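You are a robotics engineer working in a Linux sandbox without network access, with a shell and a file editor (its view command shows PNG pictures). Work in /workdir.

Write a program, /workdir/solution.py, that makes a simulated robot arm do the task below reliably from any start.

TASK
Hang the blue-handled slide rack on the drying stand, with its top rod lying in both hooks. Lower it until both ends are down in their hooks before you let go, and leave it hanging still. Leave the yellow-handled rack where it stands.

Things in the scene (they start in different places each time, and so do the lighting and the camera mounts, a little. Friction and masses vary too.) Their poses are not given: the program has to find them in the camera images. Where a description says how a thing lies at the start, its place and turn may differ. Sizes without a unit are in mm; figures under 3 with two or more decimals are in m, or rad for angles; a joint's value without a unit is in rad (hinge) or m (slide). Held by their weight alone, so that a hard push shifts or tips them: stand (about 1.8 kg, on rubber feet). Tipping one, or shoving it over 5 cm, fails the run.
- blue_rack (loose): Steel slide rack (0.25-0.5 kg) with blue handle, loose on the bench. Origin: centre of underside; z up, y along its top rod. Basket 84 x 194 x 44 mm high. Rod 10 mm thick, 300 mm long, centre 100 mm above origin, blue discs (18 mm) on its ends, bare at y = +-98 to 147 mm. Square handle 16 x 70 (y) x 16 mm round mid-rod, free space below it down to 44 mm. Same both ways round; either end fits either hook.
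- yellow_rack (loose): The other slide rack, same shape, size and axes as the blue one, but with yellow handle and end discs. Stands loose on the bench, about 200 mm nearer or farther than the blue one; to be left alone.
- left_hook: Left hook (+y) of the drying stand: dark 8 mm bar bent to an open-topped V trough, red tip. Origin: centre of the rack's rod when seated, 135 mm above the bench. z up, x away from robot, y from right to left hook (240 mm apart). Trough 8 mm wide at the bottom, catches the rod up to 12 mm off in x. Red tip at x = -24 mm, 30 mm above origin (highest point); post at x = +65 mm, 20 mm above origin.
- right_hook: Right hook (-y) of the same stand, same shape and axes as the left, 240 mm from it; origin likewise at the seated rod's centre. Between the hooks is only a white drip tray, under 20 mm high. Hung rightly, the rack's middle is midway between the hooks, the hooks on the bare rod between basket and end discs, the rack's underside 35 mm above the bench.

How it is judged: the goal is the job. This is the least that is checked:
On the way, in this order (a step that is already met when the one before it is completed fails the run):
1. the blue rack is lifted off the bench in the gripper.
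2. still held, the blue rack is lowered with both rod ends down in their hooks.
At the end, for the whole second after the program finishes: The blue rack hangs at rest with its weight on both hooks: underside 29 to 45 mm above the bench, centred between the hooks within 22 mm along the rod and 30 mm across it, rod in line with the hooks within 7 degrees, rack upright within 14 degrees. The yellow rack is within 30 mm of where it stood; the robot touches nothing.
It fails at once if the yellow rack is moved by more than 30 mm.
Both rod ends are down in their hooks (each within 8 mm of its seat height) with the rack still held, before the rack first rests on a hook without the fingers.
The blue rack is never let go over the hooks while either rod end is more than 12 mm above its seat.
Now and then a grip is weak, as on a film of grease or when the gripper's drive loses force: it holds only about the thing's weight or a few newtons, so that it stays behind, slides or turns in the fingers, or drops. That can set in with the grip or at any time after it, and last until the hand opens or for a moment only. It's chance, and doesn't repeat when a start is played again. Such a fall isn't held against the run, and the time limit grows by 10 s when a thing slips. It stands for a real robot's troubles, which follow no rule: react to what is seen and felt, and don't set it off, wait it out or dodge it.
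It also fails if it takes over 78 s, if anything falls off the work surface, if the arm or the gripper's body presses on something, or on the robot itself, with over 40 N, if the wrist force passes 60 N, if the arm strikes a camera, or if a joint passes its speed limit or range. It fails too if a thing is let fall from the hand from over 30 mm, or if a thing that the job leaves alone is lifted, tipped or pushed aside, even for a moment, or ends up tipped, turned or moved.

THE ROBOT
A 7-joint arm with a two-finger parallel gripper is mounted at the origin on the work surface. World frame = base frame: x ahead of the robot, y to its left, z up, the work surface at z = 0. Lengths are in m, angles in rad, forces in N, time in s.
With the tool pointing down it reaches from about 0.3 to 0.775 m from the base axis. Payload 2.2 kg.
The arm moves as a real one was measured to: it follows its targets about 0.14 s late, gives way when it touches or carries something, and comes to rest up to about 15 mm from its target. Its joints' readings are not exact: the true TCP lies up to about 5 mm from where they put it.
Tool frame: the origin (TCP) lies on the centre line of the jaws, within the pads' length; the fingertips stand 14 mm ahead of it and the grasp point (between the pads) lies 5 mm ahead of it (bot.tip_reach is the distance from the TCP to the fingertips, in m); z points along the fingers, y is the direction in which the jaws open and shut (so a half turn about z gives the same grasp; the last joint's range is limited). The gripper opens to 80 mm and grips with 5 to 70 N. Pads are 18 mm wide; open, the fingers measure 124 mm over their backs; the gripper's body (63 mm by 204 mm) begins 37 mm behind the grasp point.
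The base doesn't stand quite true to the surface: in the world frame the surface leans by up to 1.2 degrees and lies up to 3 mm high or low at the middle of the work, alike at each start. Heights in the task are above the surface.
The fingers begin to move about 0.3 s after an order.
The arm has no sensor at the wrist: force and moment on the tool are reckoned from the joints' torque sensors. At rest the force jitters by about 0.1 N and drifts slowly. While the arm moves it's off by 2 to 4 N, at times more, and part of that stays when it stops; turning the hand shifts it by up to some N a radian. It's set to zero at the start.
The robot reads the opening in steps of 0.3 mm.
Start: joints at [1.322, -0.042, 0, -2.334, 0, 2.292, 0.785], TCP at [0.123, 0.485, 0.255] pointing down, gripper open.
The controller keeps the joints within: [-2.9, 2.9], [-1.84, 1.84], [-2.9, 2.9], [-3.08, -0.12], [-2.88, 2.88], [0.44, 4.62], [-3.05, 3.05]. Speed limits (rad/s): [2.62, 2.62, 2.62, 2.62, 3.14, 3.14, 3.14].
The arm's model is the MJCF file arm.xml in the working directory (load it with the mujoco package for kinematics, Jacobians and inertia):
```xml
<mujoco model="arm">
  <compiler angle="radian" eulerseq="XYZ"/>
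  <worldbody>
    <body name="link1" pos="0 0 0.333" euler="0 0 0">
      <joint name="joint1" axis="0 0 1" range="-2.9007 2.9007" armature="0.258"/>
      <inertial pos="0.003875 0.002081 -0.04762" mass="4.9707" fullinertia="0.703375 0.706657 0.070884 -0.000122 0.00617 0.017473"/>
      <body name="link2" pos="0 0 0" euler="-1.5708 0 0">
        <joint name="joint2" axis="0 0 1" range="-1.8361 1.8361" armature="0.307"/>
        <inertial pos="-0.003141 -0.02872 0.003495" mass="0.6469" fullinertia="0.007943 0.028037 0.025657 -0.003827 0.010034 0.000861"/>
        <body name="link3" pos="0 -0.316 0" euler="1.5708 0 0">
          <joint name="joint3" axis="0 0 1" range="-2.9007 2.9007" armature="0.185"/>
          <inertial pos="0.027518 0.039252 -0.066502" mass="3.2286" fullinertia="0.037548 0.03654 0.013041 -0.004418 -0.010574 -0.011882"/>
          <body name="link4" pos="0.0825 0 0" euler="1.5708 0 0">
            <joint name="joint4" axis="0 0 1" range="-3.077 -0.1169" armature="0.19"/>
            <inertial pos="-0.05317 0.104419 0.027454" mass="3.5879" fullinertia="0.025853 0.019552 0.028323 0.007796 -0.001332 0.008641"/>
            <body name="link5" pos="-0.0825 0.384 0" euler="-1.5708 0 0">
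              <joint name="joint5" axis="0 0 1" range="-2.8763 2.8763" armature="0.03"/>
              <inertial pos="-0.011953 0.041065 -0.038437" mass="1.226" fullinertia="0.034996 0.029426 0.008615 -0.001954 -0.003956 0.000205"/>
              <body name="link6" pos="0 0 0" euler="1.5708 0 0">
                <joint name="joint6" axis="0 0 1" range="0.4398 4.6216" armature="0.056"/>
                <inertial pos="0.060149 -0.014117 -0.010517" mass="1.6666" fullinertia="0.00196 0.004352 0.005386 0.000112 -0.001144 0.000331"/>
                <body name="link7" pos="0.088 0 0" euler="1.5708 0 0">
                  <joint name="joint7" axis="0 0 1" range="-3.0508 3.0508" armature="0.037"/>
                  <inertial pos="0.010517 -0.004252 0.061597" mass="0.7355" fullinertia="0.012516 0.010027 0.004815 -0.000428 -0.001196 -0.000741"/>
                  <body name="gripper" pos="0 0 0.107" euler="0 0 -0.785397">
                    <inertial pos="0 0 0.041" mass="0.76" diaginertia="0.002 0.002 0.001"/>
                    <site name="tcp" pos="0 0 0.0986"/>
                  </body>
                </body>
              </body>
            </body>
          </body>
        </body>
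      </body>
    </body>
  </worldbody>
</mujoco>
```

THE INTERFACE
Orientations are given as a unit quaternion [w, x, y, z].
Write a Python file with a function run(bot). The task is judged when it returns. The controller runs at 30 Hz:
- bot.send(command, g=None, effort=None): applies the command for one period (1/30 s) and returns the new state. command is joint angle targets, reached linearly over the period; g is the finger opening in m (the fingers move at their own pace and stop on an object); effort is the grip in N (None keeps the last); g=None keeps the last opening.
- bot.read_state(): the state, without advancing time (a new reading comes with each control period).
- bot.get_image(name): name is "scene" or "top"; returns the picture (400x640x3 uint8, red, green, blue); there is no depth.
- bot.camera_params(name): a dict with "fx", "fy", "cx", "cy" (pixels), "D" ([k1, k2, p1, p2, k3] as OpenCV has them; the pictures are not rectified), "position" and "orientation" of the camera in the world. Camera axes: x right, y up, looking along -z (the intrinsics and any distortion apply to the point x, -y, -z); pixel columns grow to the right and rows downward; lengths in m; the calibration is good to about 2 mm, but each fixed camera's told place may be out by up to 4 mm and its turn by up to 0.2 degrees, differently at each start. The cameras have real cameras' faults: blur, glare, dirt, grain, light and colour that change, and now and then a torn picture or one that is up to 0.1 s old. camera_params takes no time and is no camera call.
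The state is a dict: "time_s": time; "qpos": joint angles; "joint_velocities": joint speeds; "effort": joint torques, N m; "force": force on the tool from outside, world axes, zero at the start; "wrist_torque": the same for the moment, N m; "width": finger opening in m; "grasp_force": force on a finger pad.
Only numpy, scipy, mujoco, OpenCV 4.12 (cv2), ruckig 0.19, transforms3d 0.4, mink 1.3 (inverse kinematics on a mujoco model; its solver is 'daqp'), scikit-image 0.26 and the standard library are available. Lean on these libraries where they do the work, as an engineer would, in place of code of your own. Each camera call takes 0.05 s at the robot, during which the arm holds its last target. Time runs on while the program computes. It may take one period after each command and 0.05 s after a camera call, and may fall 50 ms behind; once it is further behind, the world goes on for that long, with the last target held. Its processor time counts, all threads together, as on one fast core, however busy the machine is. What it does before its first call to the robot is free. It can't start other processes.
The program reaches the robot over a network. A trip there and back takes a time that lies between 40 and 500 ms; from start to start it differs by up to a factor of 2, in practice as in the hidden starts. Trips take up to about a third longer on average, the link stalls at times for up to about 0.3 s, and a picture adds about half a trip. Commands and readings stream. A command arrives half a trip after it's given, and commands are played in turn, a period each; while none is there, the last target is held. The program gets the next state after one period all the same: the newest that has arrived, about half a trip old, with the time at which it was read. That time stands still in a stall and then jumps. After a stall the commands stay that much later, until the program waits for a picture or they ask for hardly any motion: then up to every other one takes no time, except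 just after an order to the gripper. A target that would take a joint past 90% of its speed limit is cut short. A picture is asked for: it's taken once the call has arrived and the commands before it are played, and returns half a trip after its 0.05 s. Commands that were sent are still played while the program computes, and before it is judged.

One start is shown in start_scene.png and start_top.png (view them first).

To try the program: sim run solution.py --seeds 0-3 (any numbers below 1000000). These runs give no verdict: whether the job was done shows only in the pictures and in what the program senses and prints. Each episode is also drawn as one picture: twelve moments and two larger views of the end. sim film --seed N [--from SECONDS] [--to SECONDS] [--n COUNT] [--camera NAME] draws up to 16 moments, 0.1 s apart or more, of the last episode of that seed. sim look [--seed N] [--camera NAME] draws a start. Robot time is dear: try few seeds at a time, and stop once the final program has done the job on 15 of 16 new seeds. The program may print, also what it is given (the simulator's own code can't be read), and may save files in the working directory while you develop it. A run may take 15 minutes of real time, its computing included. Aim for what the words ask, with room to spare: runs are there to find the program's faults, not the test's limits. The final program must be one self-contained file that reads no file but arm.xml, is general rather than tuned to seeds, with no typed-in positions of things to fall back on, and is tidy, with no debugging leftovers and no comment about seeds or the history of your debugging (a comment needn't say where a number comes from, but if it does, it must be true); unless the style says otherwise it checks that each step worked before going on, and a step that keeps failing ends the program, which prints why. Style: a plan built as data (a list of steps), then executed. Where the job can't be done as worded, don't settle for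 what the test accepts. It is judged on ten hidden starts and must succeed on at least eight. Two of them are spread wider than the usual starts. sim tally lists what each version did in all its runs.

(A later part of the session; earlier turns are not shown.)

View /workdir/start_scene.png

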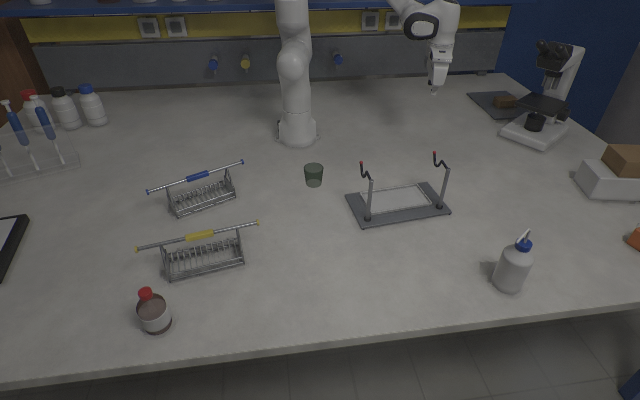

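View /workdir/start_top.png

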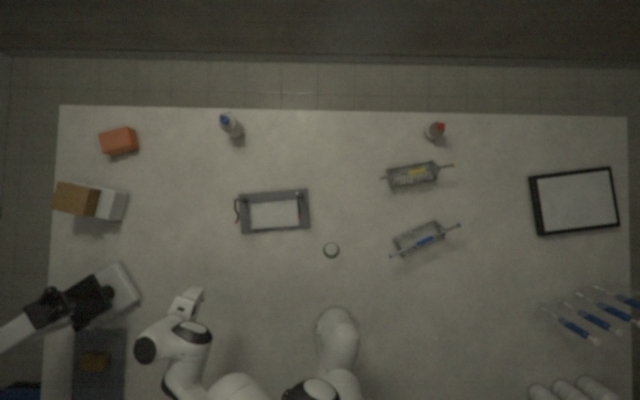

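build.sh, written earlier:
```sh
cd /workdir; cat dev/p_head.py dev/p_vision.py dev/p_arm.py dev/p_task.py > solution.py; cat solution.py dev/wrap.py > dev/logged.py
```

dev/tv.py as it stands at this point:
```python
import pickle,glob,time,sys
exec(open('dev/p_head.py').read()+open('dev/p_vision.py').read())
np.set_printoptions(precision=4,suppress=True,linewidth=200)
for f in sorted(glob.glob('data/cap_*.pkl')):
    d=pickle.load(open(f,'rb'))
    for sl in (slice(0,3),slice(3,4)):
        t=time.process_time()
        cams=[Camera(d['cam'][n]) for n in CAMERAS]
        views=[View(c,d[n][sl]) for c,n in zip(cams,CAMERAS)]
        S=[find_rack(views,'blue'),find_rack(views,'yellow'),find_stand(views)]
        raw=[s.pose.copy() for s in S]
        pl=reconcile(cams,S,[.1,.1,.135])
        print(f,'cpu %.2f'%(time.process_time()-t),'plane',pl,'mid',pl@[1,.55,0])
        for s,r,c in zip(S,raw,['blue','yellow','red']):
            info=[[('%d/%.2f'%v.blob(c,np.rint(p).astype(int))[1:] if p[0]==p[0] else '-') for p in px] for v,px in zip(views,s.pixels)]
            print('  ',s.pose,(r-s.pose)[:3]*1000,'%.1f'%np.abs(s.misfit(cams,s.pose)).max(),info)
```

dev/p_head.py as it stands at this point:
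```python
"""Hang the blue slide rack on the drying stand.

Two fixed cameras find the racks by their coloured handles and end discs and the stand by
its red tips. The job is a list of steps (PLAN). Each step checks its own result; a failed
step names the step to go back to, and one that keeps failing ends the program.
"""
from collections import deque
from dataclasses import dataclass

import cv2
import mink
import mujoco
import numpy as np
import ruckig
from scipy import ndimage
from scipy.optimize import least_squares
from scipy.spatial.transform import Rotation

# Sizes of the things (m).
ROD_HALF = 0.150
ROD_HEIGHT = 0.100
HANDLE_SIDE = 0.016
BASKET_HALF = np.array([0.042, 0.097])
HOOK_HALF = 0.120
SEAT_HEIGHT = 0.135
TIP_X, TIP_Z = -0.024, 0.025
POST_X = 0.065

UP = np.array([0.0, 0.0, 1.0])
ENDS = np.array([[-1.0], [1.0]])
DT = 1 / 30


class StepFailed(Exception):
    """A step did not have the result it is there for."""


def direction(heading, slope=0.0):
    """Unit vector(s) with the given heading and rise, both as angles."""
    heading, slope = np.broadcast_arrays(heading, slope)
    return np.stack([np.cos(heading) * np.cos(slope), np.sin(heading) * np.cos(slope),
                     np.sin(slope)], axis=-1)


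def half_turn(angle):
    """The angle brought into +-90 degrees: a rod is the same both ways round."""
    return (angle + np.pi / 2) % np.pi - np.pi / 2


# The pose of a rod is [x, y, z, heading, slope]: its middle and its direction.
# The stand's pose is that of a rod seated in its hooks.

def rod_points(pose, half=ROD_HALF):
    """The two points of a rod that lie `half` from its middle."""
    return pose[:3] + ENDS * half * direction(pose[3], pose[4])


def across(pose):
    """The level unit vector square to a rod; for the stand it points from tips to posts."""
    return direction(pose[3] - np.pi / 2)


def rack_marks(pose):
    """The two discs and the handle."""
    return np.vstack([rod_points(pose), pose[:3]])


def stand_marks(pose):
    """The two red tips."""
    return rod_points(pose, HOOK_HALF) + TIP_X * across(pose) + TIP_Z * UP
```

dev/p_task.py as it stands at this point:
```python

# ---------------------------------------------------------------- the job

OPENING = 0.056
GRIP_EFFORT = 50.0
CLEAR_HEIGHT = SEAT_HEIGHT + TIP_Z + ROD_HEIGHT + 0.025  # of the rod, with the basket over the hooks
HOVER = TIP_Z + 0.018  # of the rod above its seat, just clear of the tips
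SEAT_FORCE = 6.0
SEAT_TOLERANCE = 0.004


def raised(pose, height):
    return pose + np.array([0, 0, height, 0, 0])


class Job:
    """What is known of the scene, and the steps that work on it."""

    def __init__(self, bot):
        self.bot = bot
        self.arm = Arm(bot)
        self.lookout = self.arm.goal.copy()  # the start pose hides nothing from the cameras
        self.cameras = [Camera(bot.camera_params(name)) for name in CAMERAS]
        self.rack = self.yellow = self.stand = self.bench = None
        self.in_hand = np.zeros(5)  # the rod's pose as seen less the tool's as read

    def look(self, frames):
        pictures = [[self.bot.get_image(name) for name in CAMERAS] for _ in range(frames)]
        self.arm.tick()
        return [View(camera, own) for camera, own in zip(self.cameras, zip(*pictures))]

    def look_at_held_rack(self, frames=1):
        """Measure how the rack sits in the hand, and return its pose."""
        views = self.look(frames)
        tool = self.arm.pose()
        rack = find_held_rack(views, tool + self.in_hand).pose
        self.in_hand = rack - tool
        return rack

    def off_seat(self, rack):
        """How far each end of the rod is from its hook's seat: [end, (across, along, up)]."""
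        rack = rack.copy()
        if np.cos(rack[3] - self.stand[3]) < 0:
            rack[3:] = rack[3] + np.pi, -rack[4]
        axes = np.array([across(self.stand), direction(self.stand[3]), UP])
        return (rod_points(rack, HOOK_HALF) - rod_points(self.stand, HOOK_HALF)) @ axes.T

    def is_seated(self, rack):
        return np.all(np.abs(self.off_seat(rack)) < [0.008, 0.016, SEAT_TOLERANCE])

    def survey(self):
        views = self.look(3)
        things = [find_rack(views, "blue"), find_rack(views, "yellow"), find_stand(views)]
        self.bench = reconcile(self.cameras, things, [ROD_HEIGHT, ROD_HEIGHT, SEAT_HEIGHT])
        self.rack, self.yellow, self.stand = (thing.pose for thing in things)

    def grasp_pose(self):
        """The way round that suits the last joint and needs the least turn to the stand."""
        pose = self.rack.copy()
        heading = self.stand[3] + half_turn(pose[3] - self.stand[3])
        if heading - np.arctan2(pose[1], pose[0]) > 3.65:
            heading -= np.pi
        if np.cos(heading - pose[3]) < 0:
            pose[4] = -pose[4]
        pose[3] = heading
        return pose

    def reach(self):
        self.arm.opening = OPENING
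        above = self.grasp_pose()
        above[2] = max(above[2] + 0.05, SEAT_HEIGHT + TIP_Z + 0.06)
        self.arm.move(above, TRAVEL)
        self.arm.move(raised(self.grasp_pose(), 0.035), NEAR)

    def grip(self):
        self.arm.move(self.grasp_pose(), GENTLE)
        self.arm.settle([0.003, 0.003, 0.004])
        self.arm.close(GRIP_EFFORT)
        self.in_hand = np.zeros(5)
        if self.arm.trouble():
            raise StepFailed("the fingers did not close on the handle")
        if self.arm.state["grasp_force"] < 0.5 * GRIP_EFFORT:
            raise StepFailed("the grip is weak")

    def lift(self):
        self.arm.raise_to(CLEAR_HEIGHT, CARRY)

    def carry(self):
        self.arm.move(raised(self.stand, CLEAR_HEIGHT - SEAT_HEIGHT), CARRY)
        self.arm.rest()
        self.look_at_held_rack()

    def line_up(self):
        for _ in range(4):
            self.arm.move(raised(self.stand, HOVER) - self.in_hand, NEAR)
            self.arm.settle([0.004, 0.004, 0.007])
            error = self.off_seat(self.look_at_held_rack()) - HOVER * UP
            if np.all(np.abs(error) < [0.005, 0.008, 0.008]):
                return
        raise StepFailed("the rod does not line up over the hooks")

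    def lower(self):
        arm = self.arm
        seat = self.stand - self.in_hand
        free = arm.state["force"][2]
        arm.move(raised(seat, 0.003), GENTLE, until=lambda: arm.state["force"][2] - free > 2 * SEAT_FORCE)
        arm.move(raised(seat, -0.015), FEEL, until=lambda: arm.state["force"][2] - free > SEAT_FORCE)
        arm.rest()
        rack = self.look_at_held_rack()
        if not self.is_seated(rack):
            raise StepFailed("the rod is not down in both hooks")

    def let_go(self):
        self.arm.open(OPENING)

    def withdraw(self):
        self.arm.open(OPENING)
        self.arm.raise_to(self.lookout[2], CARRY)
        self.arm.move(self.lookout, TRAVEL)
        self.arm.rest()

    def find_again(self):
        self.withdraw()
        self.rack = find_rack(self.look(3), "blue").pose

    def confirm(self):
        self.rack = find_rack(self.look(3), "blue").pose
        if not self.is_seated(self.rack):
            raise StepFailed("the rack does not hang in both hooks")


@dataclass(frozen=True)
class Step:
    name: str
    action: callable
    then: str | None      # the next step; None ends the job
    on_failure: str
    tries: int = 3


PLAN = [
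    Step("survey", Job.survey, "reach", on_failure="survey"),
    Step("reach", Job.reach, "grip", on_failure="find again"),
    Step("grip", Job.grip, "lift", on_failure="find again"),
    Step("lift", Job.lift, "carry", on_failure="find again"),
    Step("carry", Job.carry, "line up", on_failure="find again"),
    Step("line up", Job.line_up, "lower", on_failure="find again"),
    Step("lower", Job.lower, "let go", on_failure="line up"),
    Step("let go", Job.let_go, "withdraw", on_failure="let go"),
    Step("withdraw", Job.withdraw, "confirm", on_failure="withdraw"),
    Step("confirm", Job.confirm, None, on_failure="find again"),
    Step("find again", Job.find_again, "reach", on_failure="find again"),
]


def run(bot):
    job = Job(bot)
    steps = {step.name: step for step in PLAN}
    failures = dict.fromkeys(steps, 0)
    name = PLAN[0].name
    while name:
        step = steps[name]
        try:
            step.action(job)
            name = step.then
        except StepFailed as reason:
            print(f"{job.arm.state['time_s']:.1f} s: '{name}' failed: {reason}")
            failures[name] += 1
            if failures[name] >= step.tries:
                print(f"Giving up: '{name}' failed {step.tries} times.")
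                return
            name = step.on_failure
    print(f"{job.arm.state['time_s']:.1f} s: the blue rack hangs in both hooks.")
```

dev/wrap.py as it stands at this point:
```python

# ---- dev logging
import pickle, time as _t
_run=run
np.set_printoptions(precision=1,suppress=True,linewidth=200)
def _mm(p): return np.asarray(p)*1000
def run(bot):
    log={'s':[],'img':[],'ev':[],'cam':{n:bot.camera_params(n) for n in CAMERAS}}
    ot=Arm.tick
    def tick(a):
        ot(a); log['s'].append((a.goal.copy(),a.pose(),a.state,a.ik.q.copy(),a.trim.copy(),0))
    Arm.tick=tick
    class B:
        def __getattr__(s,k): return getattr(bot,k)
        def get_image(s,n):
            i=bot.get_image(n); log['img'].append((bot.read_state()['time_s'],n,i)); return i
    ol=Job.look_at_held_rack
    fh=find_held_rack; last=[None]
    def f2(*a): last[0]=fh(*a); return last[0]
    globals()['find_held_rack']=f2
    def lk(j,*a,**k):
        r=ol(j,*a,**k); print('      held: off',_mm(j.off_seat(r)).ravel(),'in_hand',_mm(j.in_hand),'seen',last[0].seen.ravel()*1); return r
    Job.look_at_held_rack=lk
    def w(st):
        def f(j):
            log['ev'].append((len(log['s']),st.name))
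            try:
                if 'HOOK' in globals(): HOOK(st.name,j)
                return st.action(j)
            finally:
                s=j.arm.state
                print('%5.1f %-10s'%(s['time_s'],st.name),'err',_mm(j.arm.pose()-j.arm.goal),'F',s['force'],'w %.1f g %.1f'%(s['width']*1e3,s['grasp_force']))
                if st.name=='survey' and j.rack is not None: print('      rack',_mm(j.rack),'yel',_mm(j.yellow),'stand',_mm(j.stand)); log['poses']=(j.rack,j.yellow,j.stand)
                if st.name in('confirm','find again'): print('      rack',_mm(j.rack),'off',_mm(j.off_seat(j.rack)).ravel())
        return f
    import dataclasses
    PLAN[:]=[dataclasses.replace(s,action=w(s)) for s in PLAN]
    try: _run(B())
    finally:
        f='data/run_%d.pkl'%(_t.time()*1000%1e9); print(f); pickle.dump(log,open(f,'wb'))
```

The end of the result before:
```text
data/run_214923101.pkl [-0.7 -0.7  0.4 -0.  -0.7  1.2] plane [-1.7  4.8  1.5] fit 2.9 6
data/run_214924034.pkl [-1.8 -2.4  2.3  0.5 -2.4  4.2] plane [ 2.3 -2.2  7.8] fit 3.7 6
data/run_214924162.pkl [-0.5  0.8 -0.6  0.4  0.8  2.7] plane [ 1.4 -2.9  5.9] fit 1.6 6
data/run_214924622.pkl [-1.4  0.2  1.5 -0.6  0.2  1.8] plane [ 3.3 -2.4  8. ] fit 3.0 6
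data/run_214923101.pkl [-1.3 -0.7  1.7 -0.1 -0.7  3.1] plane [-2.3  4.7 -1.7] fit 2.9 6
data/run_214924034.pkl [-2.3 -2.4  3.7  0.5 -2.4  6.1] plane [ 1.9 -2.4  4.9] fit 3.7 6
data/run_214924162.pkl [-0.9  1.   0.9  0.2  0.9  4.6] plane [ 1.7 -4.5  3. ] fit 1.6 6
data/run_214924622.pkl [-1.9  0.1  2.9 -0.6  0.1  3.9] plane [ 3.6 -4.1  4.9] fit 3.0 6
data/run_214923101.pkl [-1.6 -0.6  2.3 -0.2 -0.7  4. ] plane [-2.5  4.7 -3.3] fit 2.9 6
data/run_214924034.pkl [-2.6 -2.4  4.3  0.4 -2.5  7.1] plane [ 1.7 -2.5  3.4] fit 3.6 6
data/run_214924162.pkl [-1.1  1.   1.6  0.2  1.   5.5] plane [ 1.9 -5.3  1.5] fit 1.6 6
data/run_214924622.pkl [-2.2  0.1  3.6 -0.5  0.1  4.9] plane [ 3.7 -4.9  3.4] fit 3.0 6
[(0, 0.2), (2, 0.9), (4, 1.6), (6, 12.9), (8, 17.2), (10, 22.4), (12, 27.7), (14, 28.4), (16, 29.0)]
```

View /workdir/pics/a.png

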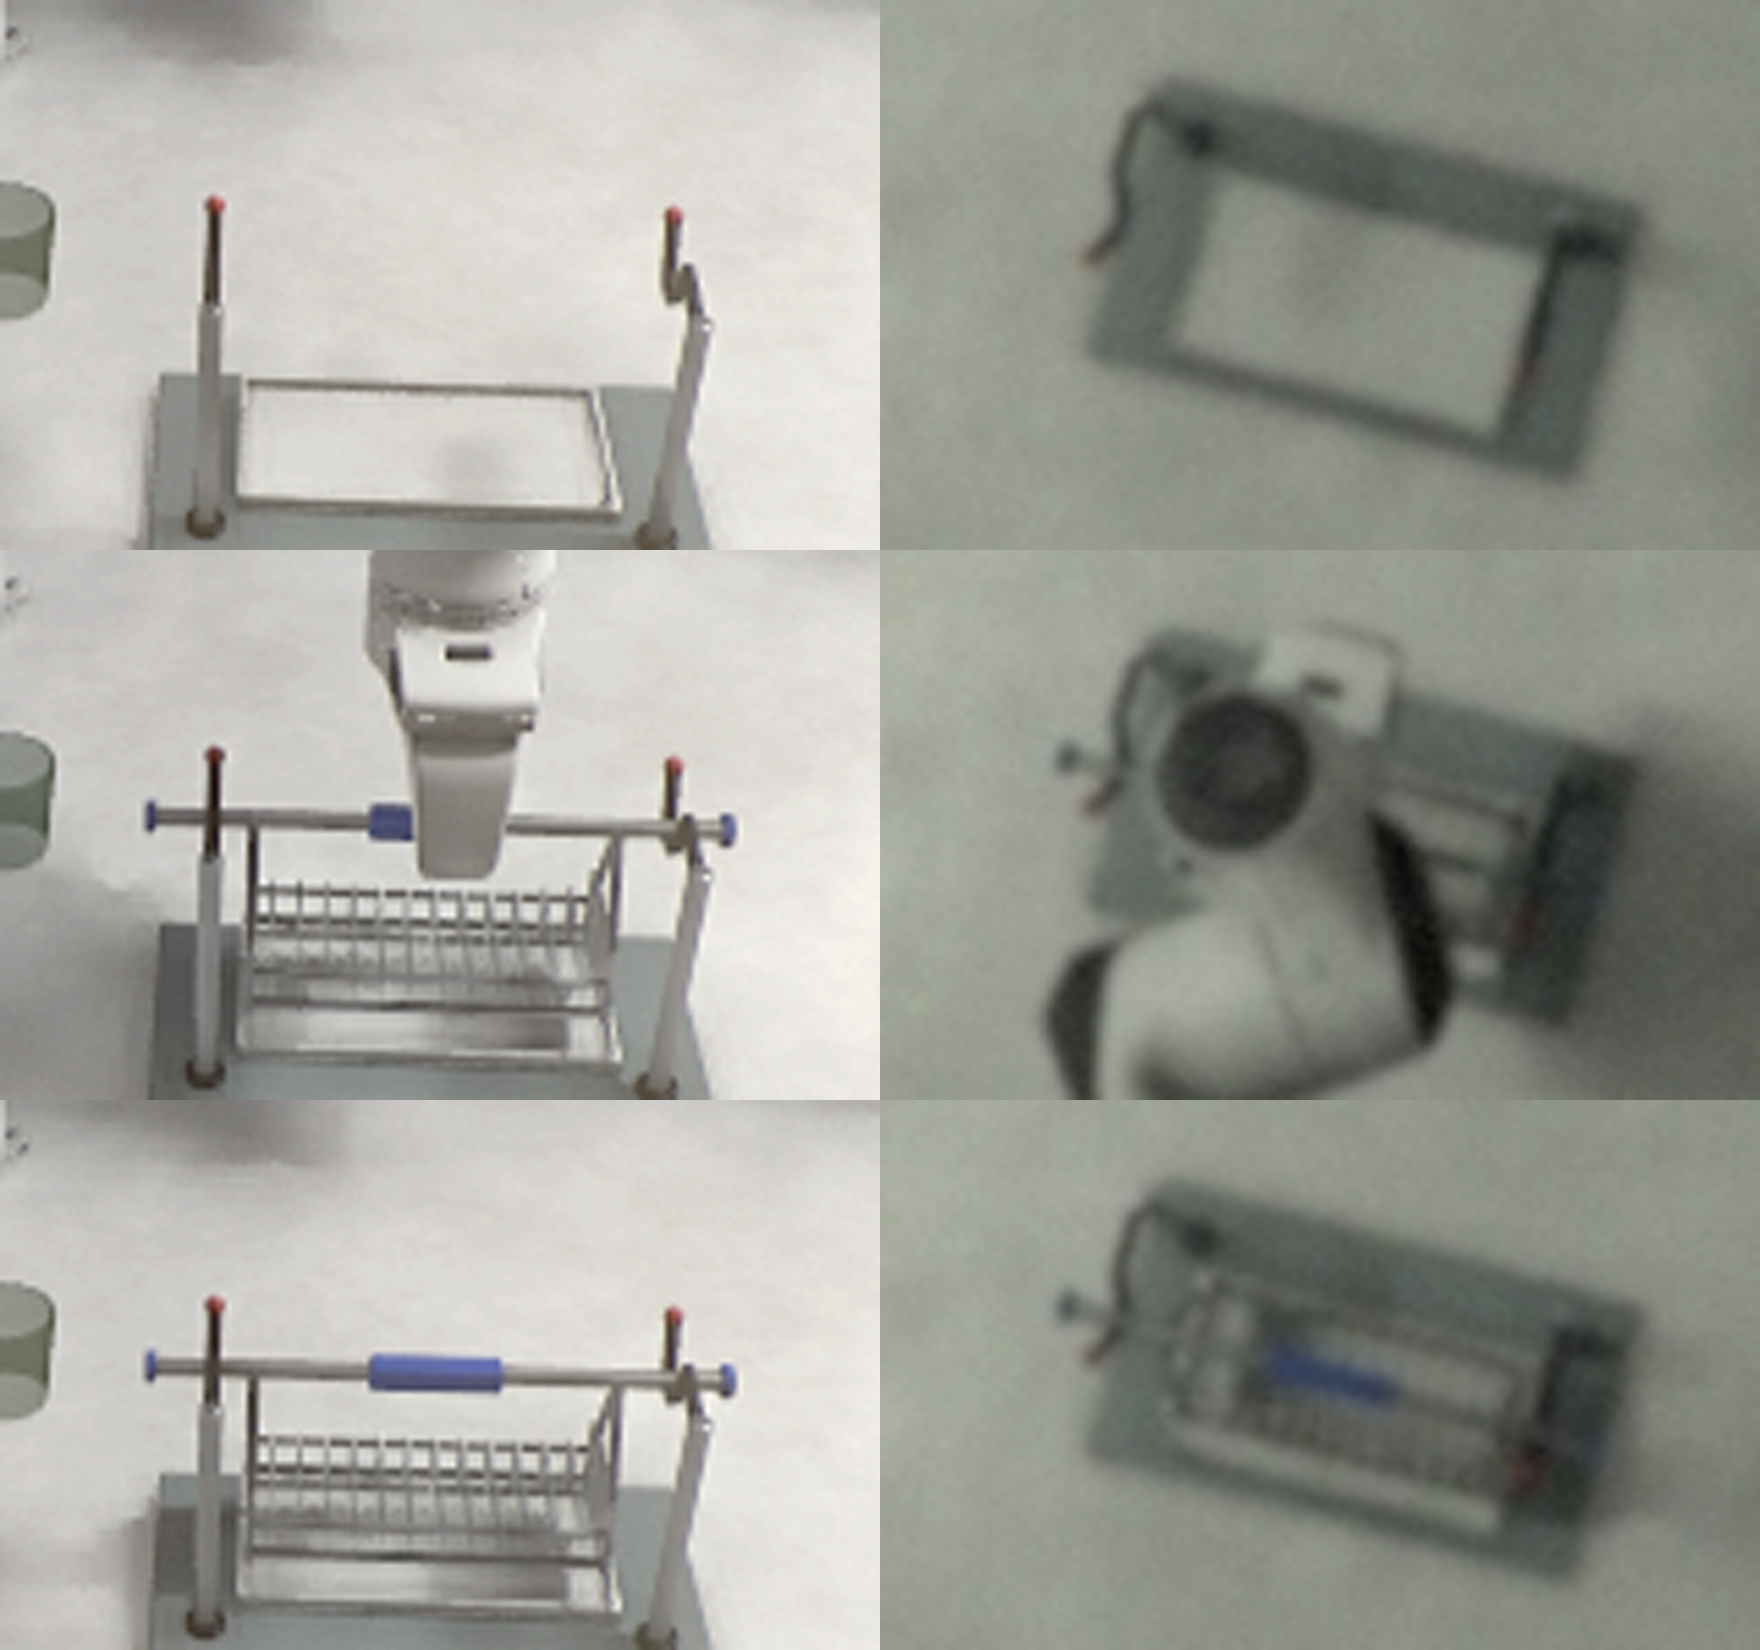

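```bash
cd /workdir; python - <<'E'
s=open('dev/p_head.py').read()
s=s.replace("TIP_X, TIP_Z = -0.024, 0.025\nPOST_X = 0.065\n","TIP_X, TIP_Z = -0.024, 0.024  # the red ball's centre, from the seat\nHOOK_TOP = 0.030\nPOST_X, POST_Z = 0.065, 0.020\n")
s=s.replace("BASKET_HALF = np.array([0.042, 0.097])\n","BASKET_HALF_WIDTH, BASKET_HALF_LENGTH, BASKET_HEIGHT = 0.042, 0.097, 0.044\n").replace("HANDLE_SIDE = 0.016\n","")
s=s.replace("from scipy.spatial.transform","from scipy.spatial import KDTree\nfrom scipy.spatial.transform")
open('dev/p_head.py','w').write(s)
open('dev/p_geo.py','w').write('''
# ---------------------------------------------------------------- clearance

def wire(*corners):
    """Points about 10 mm apart along a chain of straight pieces."""
    return np.vstack([np.linspace(a, b, 2 + int(np.linalg.norm(np.subtract(b, a)) / 0.01))
                      for a, b in zip(corners, corners[1:])])


def rack_outline():
    """The rod, struts and basket edges, as [across, along, up] from the rod's middle."""
    x, y = BASKET_HALF_WIDTH, BASKET_HALF_LENGTH
    floor, rim = -ROD_HEIGHT, BASKET_HEIGHT - ROD_HEIGHT
    parts = [wire((0, -ROD_HALF, 0), (0, ROD_HALF, 0))]
    parts += [wire((-x, -y, z), (x, -y, z), (x, y, z), (-x, y, z), (-x, -y, z)) for z in (floor, rim)]
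    parts += [wire((-x, end, floor), (-x, end, rim), (0, end, 0), (x, end, rim), (x, end, floor))
              for end in (-y, y)]
    return np.vstack(parts)


def stand_outline():
    """The hooks and their posts, as [across, along, up] from the middle between the seats."""
    return np.vstack([wire((TIP_X, y, TIP_Z), (0, y, -0.015), (-TIP_X, y, POST_Z),
                           (POST_X, y, POST_Z), (POST_X, y, -SEAT_HEIGHT))
                      for y in (-HOOK_HALF, HOOK_HALF)])


def placed(outline, pose):
    along = direction(pose[3], pose[4])
    return pose[:3] + outline @ np.array([across(pose), along, np.cross(across(pose), along)])


def way_out(rack, obstacles):
    """The shift, just off the bench, after which the rack rises clear of its neighbours."""
    tree, outline = KDTree(obstacles), placed(rack_outline(), rack)

    def crowding(shift):
        path = np.vstack([np.linspace(0, shift, 4), shift + np.outer(np.arange(0, 0.18, 0.012), UP)])
        gaps = tree.query(outline + path[:, None], distance_upper_bound=ROOM)[0].min(axis=1)
        return np.sum((1 - np.minimum(gaps, ROOM) / ROOM) ** 2)

    straight = crowding(np.zeros(3))
    if straight < 0.1:
        return np.zeros(3)
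    shifts = [length * direction(heading) + 0.015 * UP
              for length in (0.015, 0.03, 0.05) for heading in np.radians(np.arange(0, 360, 45))]
    costs = [crowding(shift) + 5 * np.linalg.norm(shift) for shift in shifts]
    return shifts[np.argmin(costs)] if min(costs) < straight else np.zeros(3)

'''.replace("\ndef wire","\nROOM = 0.028  # wanted between the outlines of two things\n\n\ndef wire",1))
s=open('dev/p_task.py').read()
s=s.replace("OPENING = 0.056","OPENING = 0.052")
s=s.replace("CLEAR_HEIGHT = SEAT_HEIGHT + TIP_Z + ROD_HEIGHT + 0.025  # of the rod, with the basket over the hooks","CLEAR = HOOK_TOP + ROD_HEIGHT + 0.040  # of the rod above its seat, with the basket over the hooks")
s=s.replace("HOVER = TIP_Z + 0.018","HOVER = HOOK_TOP + 0.014")
s=s.replace("SEAT_TOLERANCE = 0.004","SEAT_TOLERANCE = 0.005")
s=s.replace('''        self.rack, self.yellow, self.stand = (thing.pose for thing in things)
''','''        self.rack, self.yellow, self.stand = (thing.pose for thing in things)
        self.home = self.grasp_pose()
''')
s=s.replace('''        self.arm.opening = OPENING
''','''        self.shift = way_out(self.rack, np.vstack([placed(rack_outline(), self.yellow),
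                                                   placed(stand_outline(), self.stand)]))
        self.arm.opening = OPENING
''').replace("SEAT_HEIGHT + TIP_Z + 0.06","SEAT_HEIGHT + HOOK_TOP + 0.05")
s=s.replace('''        self.arm.raise_to(CLEAR_HEIGHT, CARRY)
''','''        if self.shift.any():
            self.arm.move(raised(self.arm.goal, self.shift[2]), NEAR)
            self.arm.move(self.arm.goal + [*self.shift[:2], 0, 0, 0], NEAR)
        self.arm.raise_to(self.stand[2] + CLEAR, CARRY)
''').replace("CLEAR_HEIGHT - SEAT_HEIGHT","CLEAR")
s=s.replace('''    def find_again(self):''','''    def put_back(self):
        """Set the rack down where it first stood, if it is still in the fingers."""
        arm = self.arm
        if arm.state["width"] < 0.006:
            return
        arm.raise_to(self.stand[2] + CLEAR, NEAR)
        arm.move(np.array([*self.home[:2], arm.goal[2], *self.home[3:]]), CARRY)
        arm.move(raised(self.home, 0.04), NEAR)
        arm.rest()
        self.set_down(self.home)

    def find_again(self):''')
s=s.replace('''        arm = self.arm
        seat = self.stand - self.in_hand
        free = arm.state["force"][2]
        arm.move(raised(seat, 0.003), GENTLE, until=lambda: arm.state["force"][2] - free > 2 * SEAT_FORCE)
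        arm.move(raised(seat, -0.015), FEEL, until=lambda: arm.state["force"][2] - free > SEAT_FORCE)
        arm.rest()
        rack = self.look_at_held_rack()
''','''        self.set_down(self.stand - self.in_hand)
        rack = self.look_at_held_rack()
''').replace('''    def lower(self):''','''    def set_down(self, pose):
        """Lower the rack from rest to a pose, and on until its support pushes back."""
        arm = self.arm
        free = arm.state["force"][2]
        if not arm.move(raised(pose, 0.002), GENTLE, until=lambda: arm.state["force"][2] - free > 1.5 * SEAT_FORCE):
            arm.move(raised(pose, -0.016), FEEL, until=lambda: arm.state["force"][2] - free > SEAT_FORCE)
        arm.rest()

    def lower(self):''')
for n in('"lift", Job.lift, "carry"','"carry", Job.carry, "line up"','"line up", Job.line_up, "lower"'):
    s=s.replace(n+', on_failure="find again"',n+', on_failure="put back"')
s=s.replace('''    Step("find again"''','''    Step("put back", Job.put_back, "find again", on_failure="put back"),
    Step("find again"''')
open('dev/p_task.py','w').write(s)
s=open('dev/wrap.py').read().replace("                if st.name=='survey'","                if st.name=='reach' and j.shift.any(): print('      shift',_mm(j.shift))\n                if st.name=='survey'");open('dev/wrap.py','w').write(s)
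E
sed -i 's#dev/p_arm.py#dev/p_geo.py dev/p_arm.py#' dev/build.sh; sh dev/build.sh; sim run dev/logged.py --seeds 5-12 > data/o1.txt; grep -E "^seed.*ran|peaks|failed|Giving|hangs|shift|pkl|Error|rack \[|lower" data/o1.txt
```

```text
seed 5: ran (32.45 s, 0.24 s of it while the program computed)
  peaks (forces smoothed over 0.04 s; joint_speed as a share of its limit): {'wrist_N': 6.61, 'joint_speed': 0.37}
          rack [ 477.1 -363.3  100.2 1231.7    2.5] yel [ 661.5 -195.3  101.5 1217.9    2.5] stand [ 578.9  188.1  137.2 1443.9    4. ]
     24.2 lower      err [  0.3  -0.3  15.9 -10.8  -0.2] F [ 0.9 -1.5 -0.4] w 15.4 g 50.0
          rack [ 577.5  189.   137.6 1431.     4.8] off [-3.1  0.7  0.3  0.   0.7  0.5]
    30.9 s: the blue rack hangs in both hooks.
    data/run_215040811.pkl
seed 6: ran (30.39 s, 0.14 s of it while the program computed)
  peaks (forces smoothed over 0.04 s; joint_speed as a share of its limit): {'wrist_N': 5.81, 'joint_speed': 0.37}
          rack [ 422.2 -239.6  101.5  705.9   -0.9] yel [ 655.  -307.4  101.8 1805.3   -0.2] stand [ 557.6  222.9  136.9 1506.4    1.4]
     22.7 lower      err [-2.1 -1.  14.  -5.2  5.3] F [-0.9 -0.3  0.8] w 15.8 g 50.0
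          rack [ 556.6  222.2  137.6 1508.1    0.4] off [-0.8 -0.7  0.8 -1.2 -0.7  0.6]
    28.9 s: the blue rack hangs in both hooks.
    data/run_215041930.pkl
seed 7: ran (30.07 s, 0.14 s of it while the program computed)
  peaks (forces smoothed over 0.04 s; joint_speed as a share of its limit): {'wrist_N': 5.8, 'joint_speed': 0.36}
          rack [ 588.7 -187.4  101.9 3017.8    8.7] yel [ 295.3 -232.1  101.8  931.2   -0.6] stand [ 546.1  149.3  137.4 1409.9    2.4]
     22.4 lower      err [-1.1 -0.5 14.2 -0.2  1.4] F [-1.7 -0.4  1.8] w 15.4 g 50.0
          rack [ 544.6  148.1  136.8 1400.8   10. ] off [-2.3 -1.4 -1.5 -0.2 -1.4  0.3]
    28.6 s: the blue rack hangs in both hooks.
    data/run_215043247.pkl
seed 8: ran (29.65 s, 0.16 s of it while the program computed)
  peaks (forces smoothed over 0.04 s; joint_speed as a share of its limit): {'wrist_N': 4.99, 'joint_speed': 0.44}
          rack [ 395.3 -330.9  100.4  223.8   -7.1] yel [ 657.9 -205.2   98.9 1235.6   -1.8] stand [ 455.6  244.7  135.5 1742.8    2. ]
     21.3 lower      err [ 0.7  0.1 -1.5  3.8  3.9] F [-1.2 -0.2  0.8] w 15.4 g 50.0
          rack [ 454.2  244.   135.2 1738.7   10.9] off [-2.  -0.4 -1.4 -1.  -0.4  0.8]
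    28.1 s: the blue rack hangs in both hooks.
    data/run_215042020.pkl
seed 9: ran (33.09 s, 0.24 s of it while the program computed)
  peaks (forces smoothed over 0.04 s; joint_speed as a share of its limit): {'wrist_N': 6.7, 'joint_speed': 0.41}
          rack [ 424.  -161.    99.8 1671.9    7.3] yel [ 659.1 -249.4  100.2 1159.     5.3] stand [ 671.3  136.1  137.1 1739.9    4.8]
     24.1 lower      err [ 0.3  0.1 16.7 -6.2  1.8] F [ 0.9  0.6 -1.3] w 15.4 g 50.0
          rack [ 670.5  136.6  137.4 1731.3    7.9] off [-1.7  0.6 -0.   0.4  0.6  0.7]
    31.5 s: the blue rack hangs in both hooks.
    data/run_215065213.pkl
seed 10: ran (30.91 s, 0.15 s of it while the program computed)
  peaks (forces smoothed over 0.04 s; joint_speed as a share of its limit): {'wrist_N': 5.33, 'joint_speed': 0.52}
          rack [ 590.8  -93.7  100.4 2481.7    9.6] yel [ 415.4 -288.    98.5 1586.     9.9] stand [ 524.6  190.1  137.4 1358.6    8.2]
     22.6 lower      err [-0.7 -0.9 12.4  2.  -4.2] F [-3.9 -0.2  3.5] w 15.4 g 50.0
          rack [ 522.4  189.1  136.7 1351.5    4.7] off [-2.8 -1.5 -0.3 -1.1 -1.5 -1.1]
    29.4 s: the blue rack hangs in both hooks.
    data/run_215066296.pkl
seed 11: ran (31.89 s, 0.14 s of it while the program computed)
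  peaks (forces smoothed over 0.04 s; joint_speed as a share of its limit): {'wrist_N': 5.87, 'joint_speed': 0.39}
          rack [ 420.3 -243.5  100.9 1809.3    6. ] yel [ 653.8 -221.3  100.6 1816.2    5.4] stand [ 570.4  155.5  138.  1289.8    4.5]
     23.7 lower      err [-0.1 -2.9 17.1  9.   4.6] F [ 2.8 -0.9  1.7] w 15.8 g 49.9
          rack [ 568.4  153.4  138.9 1291.4   -1.7] off [-1.1 -2.6  1.6 -1.5 -2.6  0.1]
    30.4 s: the blue rack hangs in both hooks.
    data/run_215066540.pkl
seed 12: ran (29.47 s, 0.21 s of it while the program computed)
  peaks (forces smoothed over 0.04 s; joint_speed as a share of its limit): {'wrist_N': 6.87, 'joint_speed': 0.58}
          rack [ 706.2 -127.3  101.  2747.6    3.1] yel [ 444.  -225.1   98.9 1517.6    4.5] stand [ 457.8  336.9  136.3 1375.2    4.3]
     22.2 lower      err [-1.4 -0.6 13.9 -2.2 -4.3] F [-2.8  0.4 -1.6] w 15.4 g 50.0
          rack [ 456.5  336.9  135.8 1380.    -2.7] off [-0.7 -0.2  0.3 -1.9 -0.2 -1.4]
    28.0 s: the blue rack hangs in both hooks.
    data/run_215065390.pkl
```

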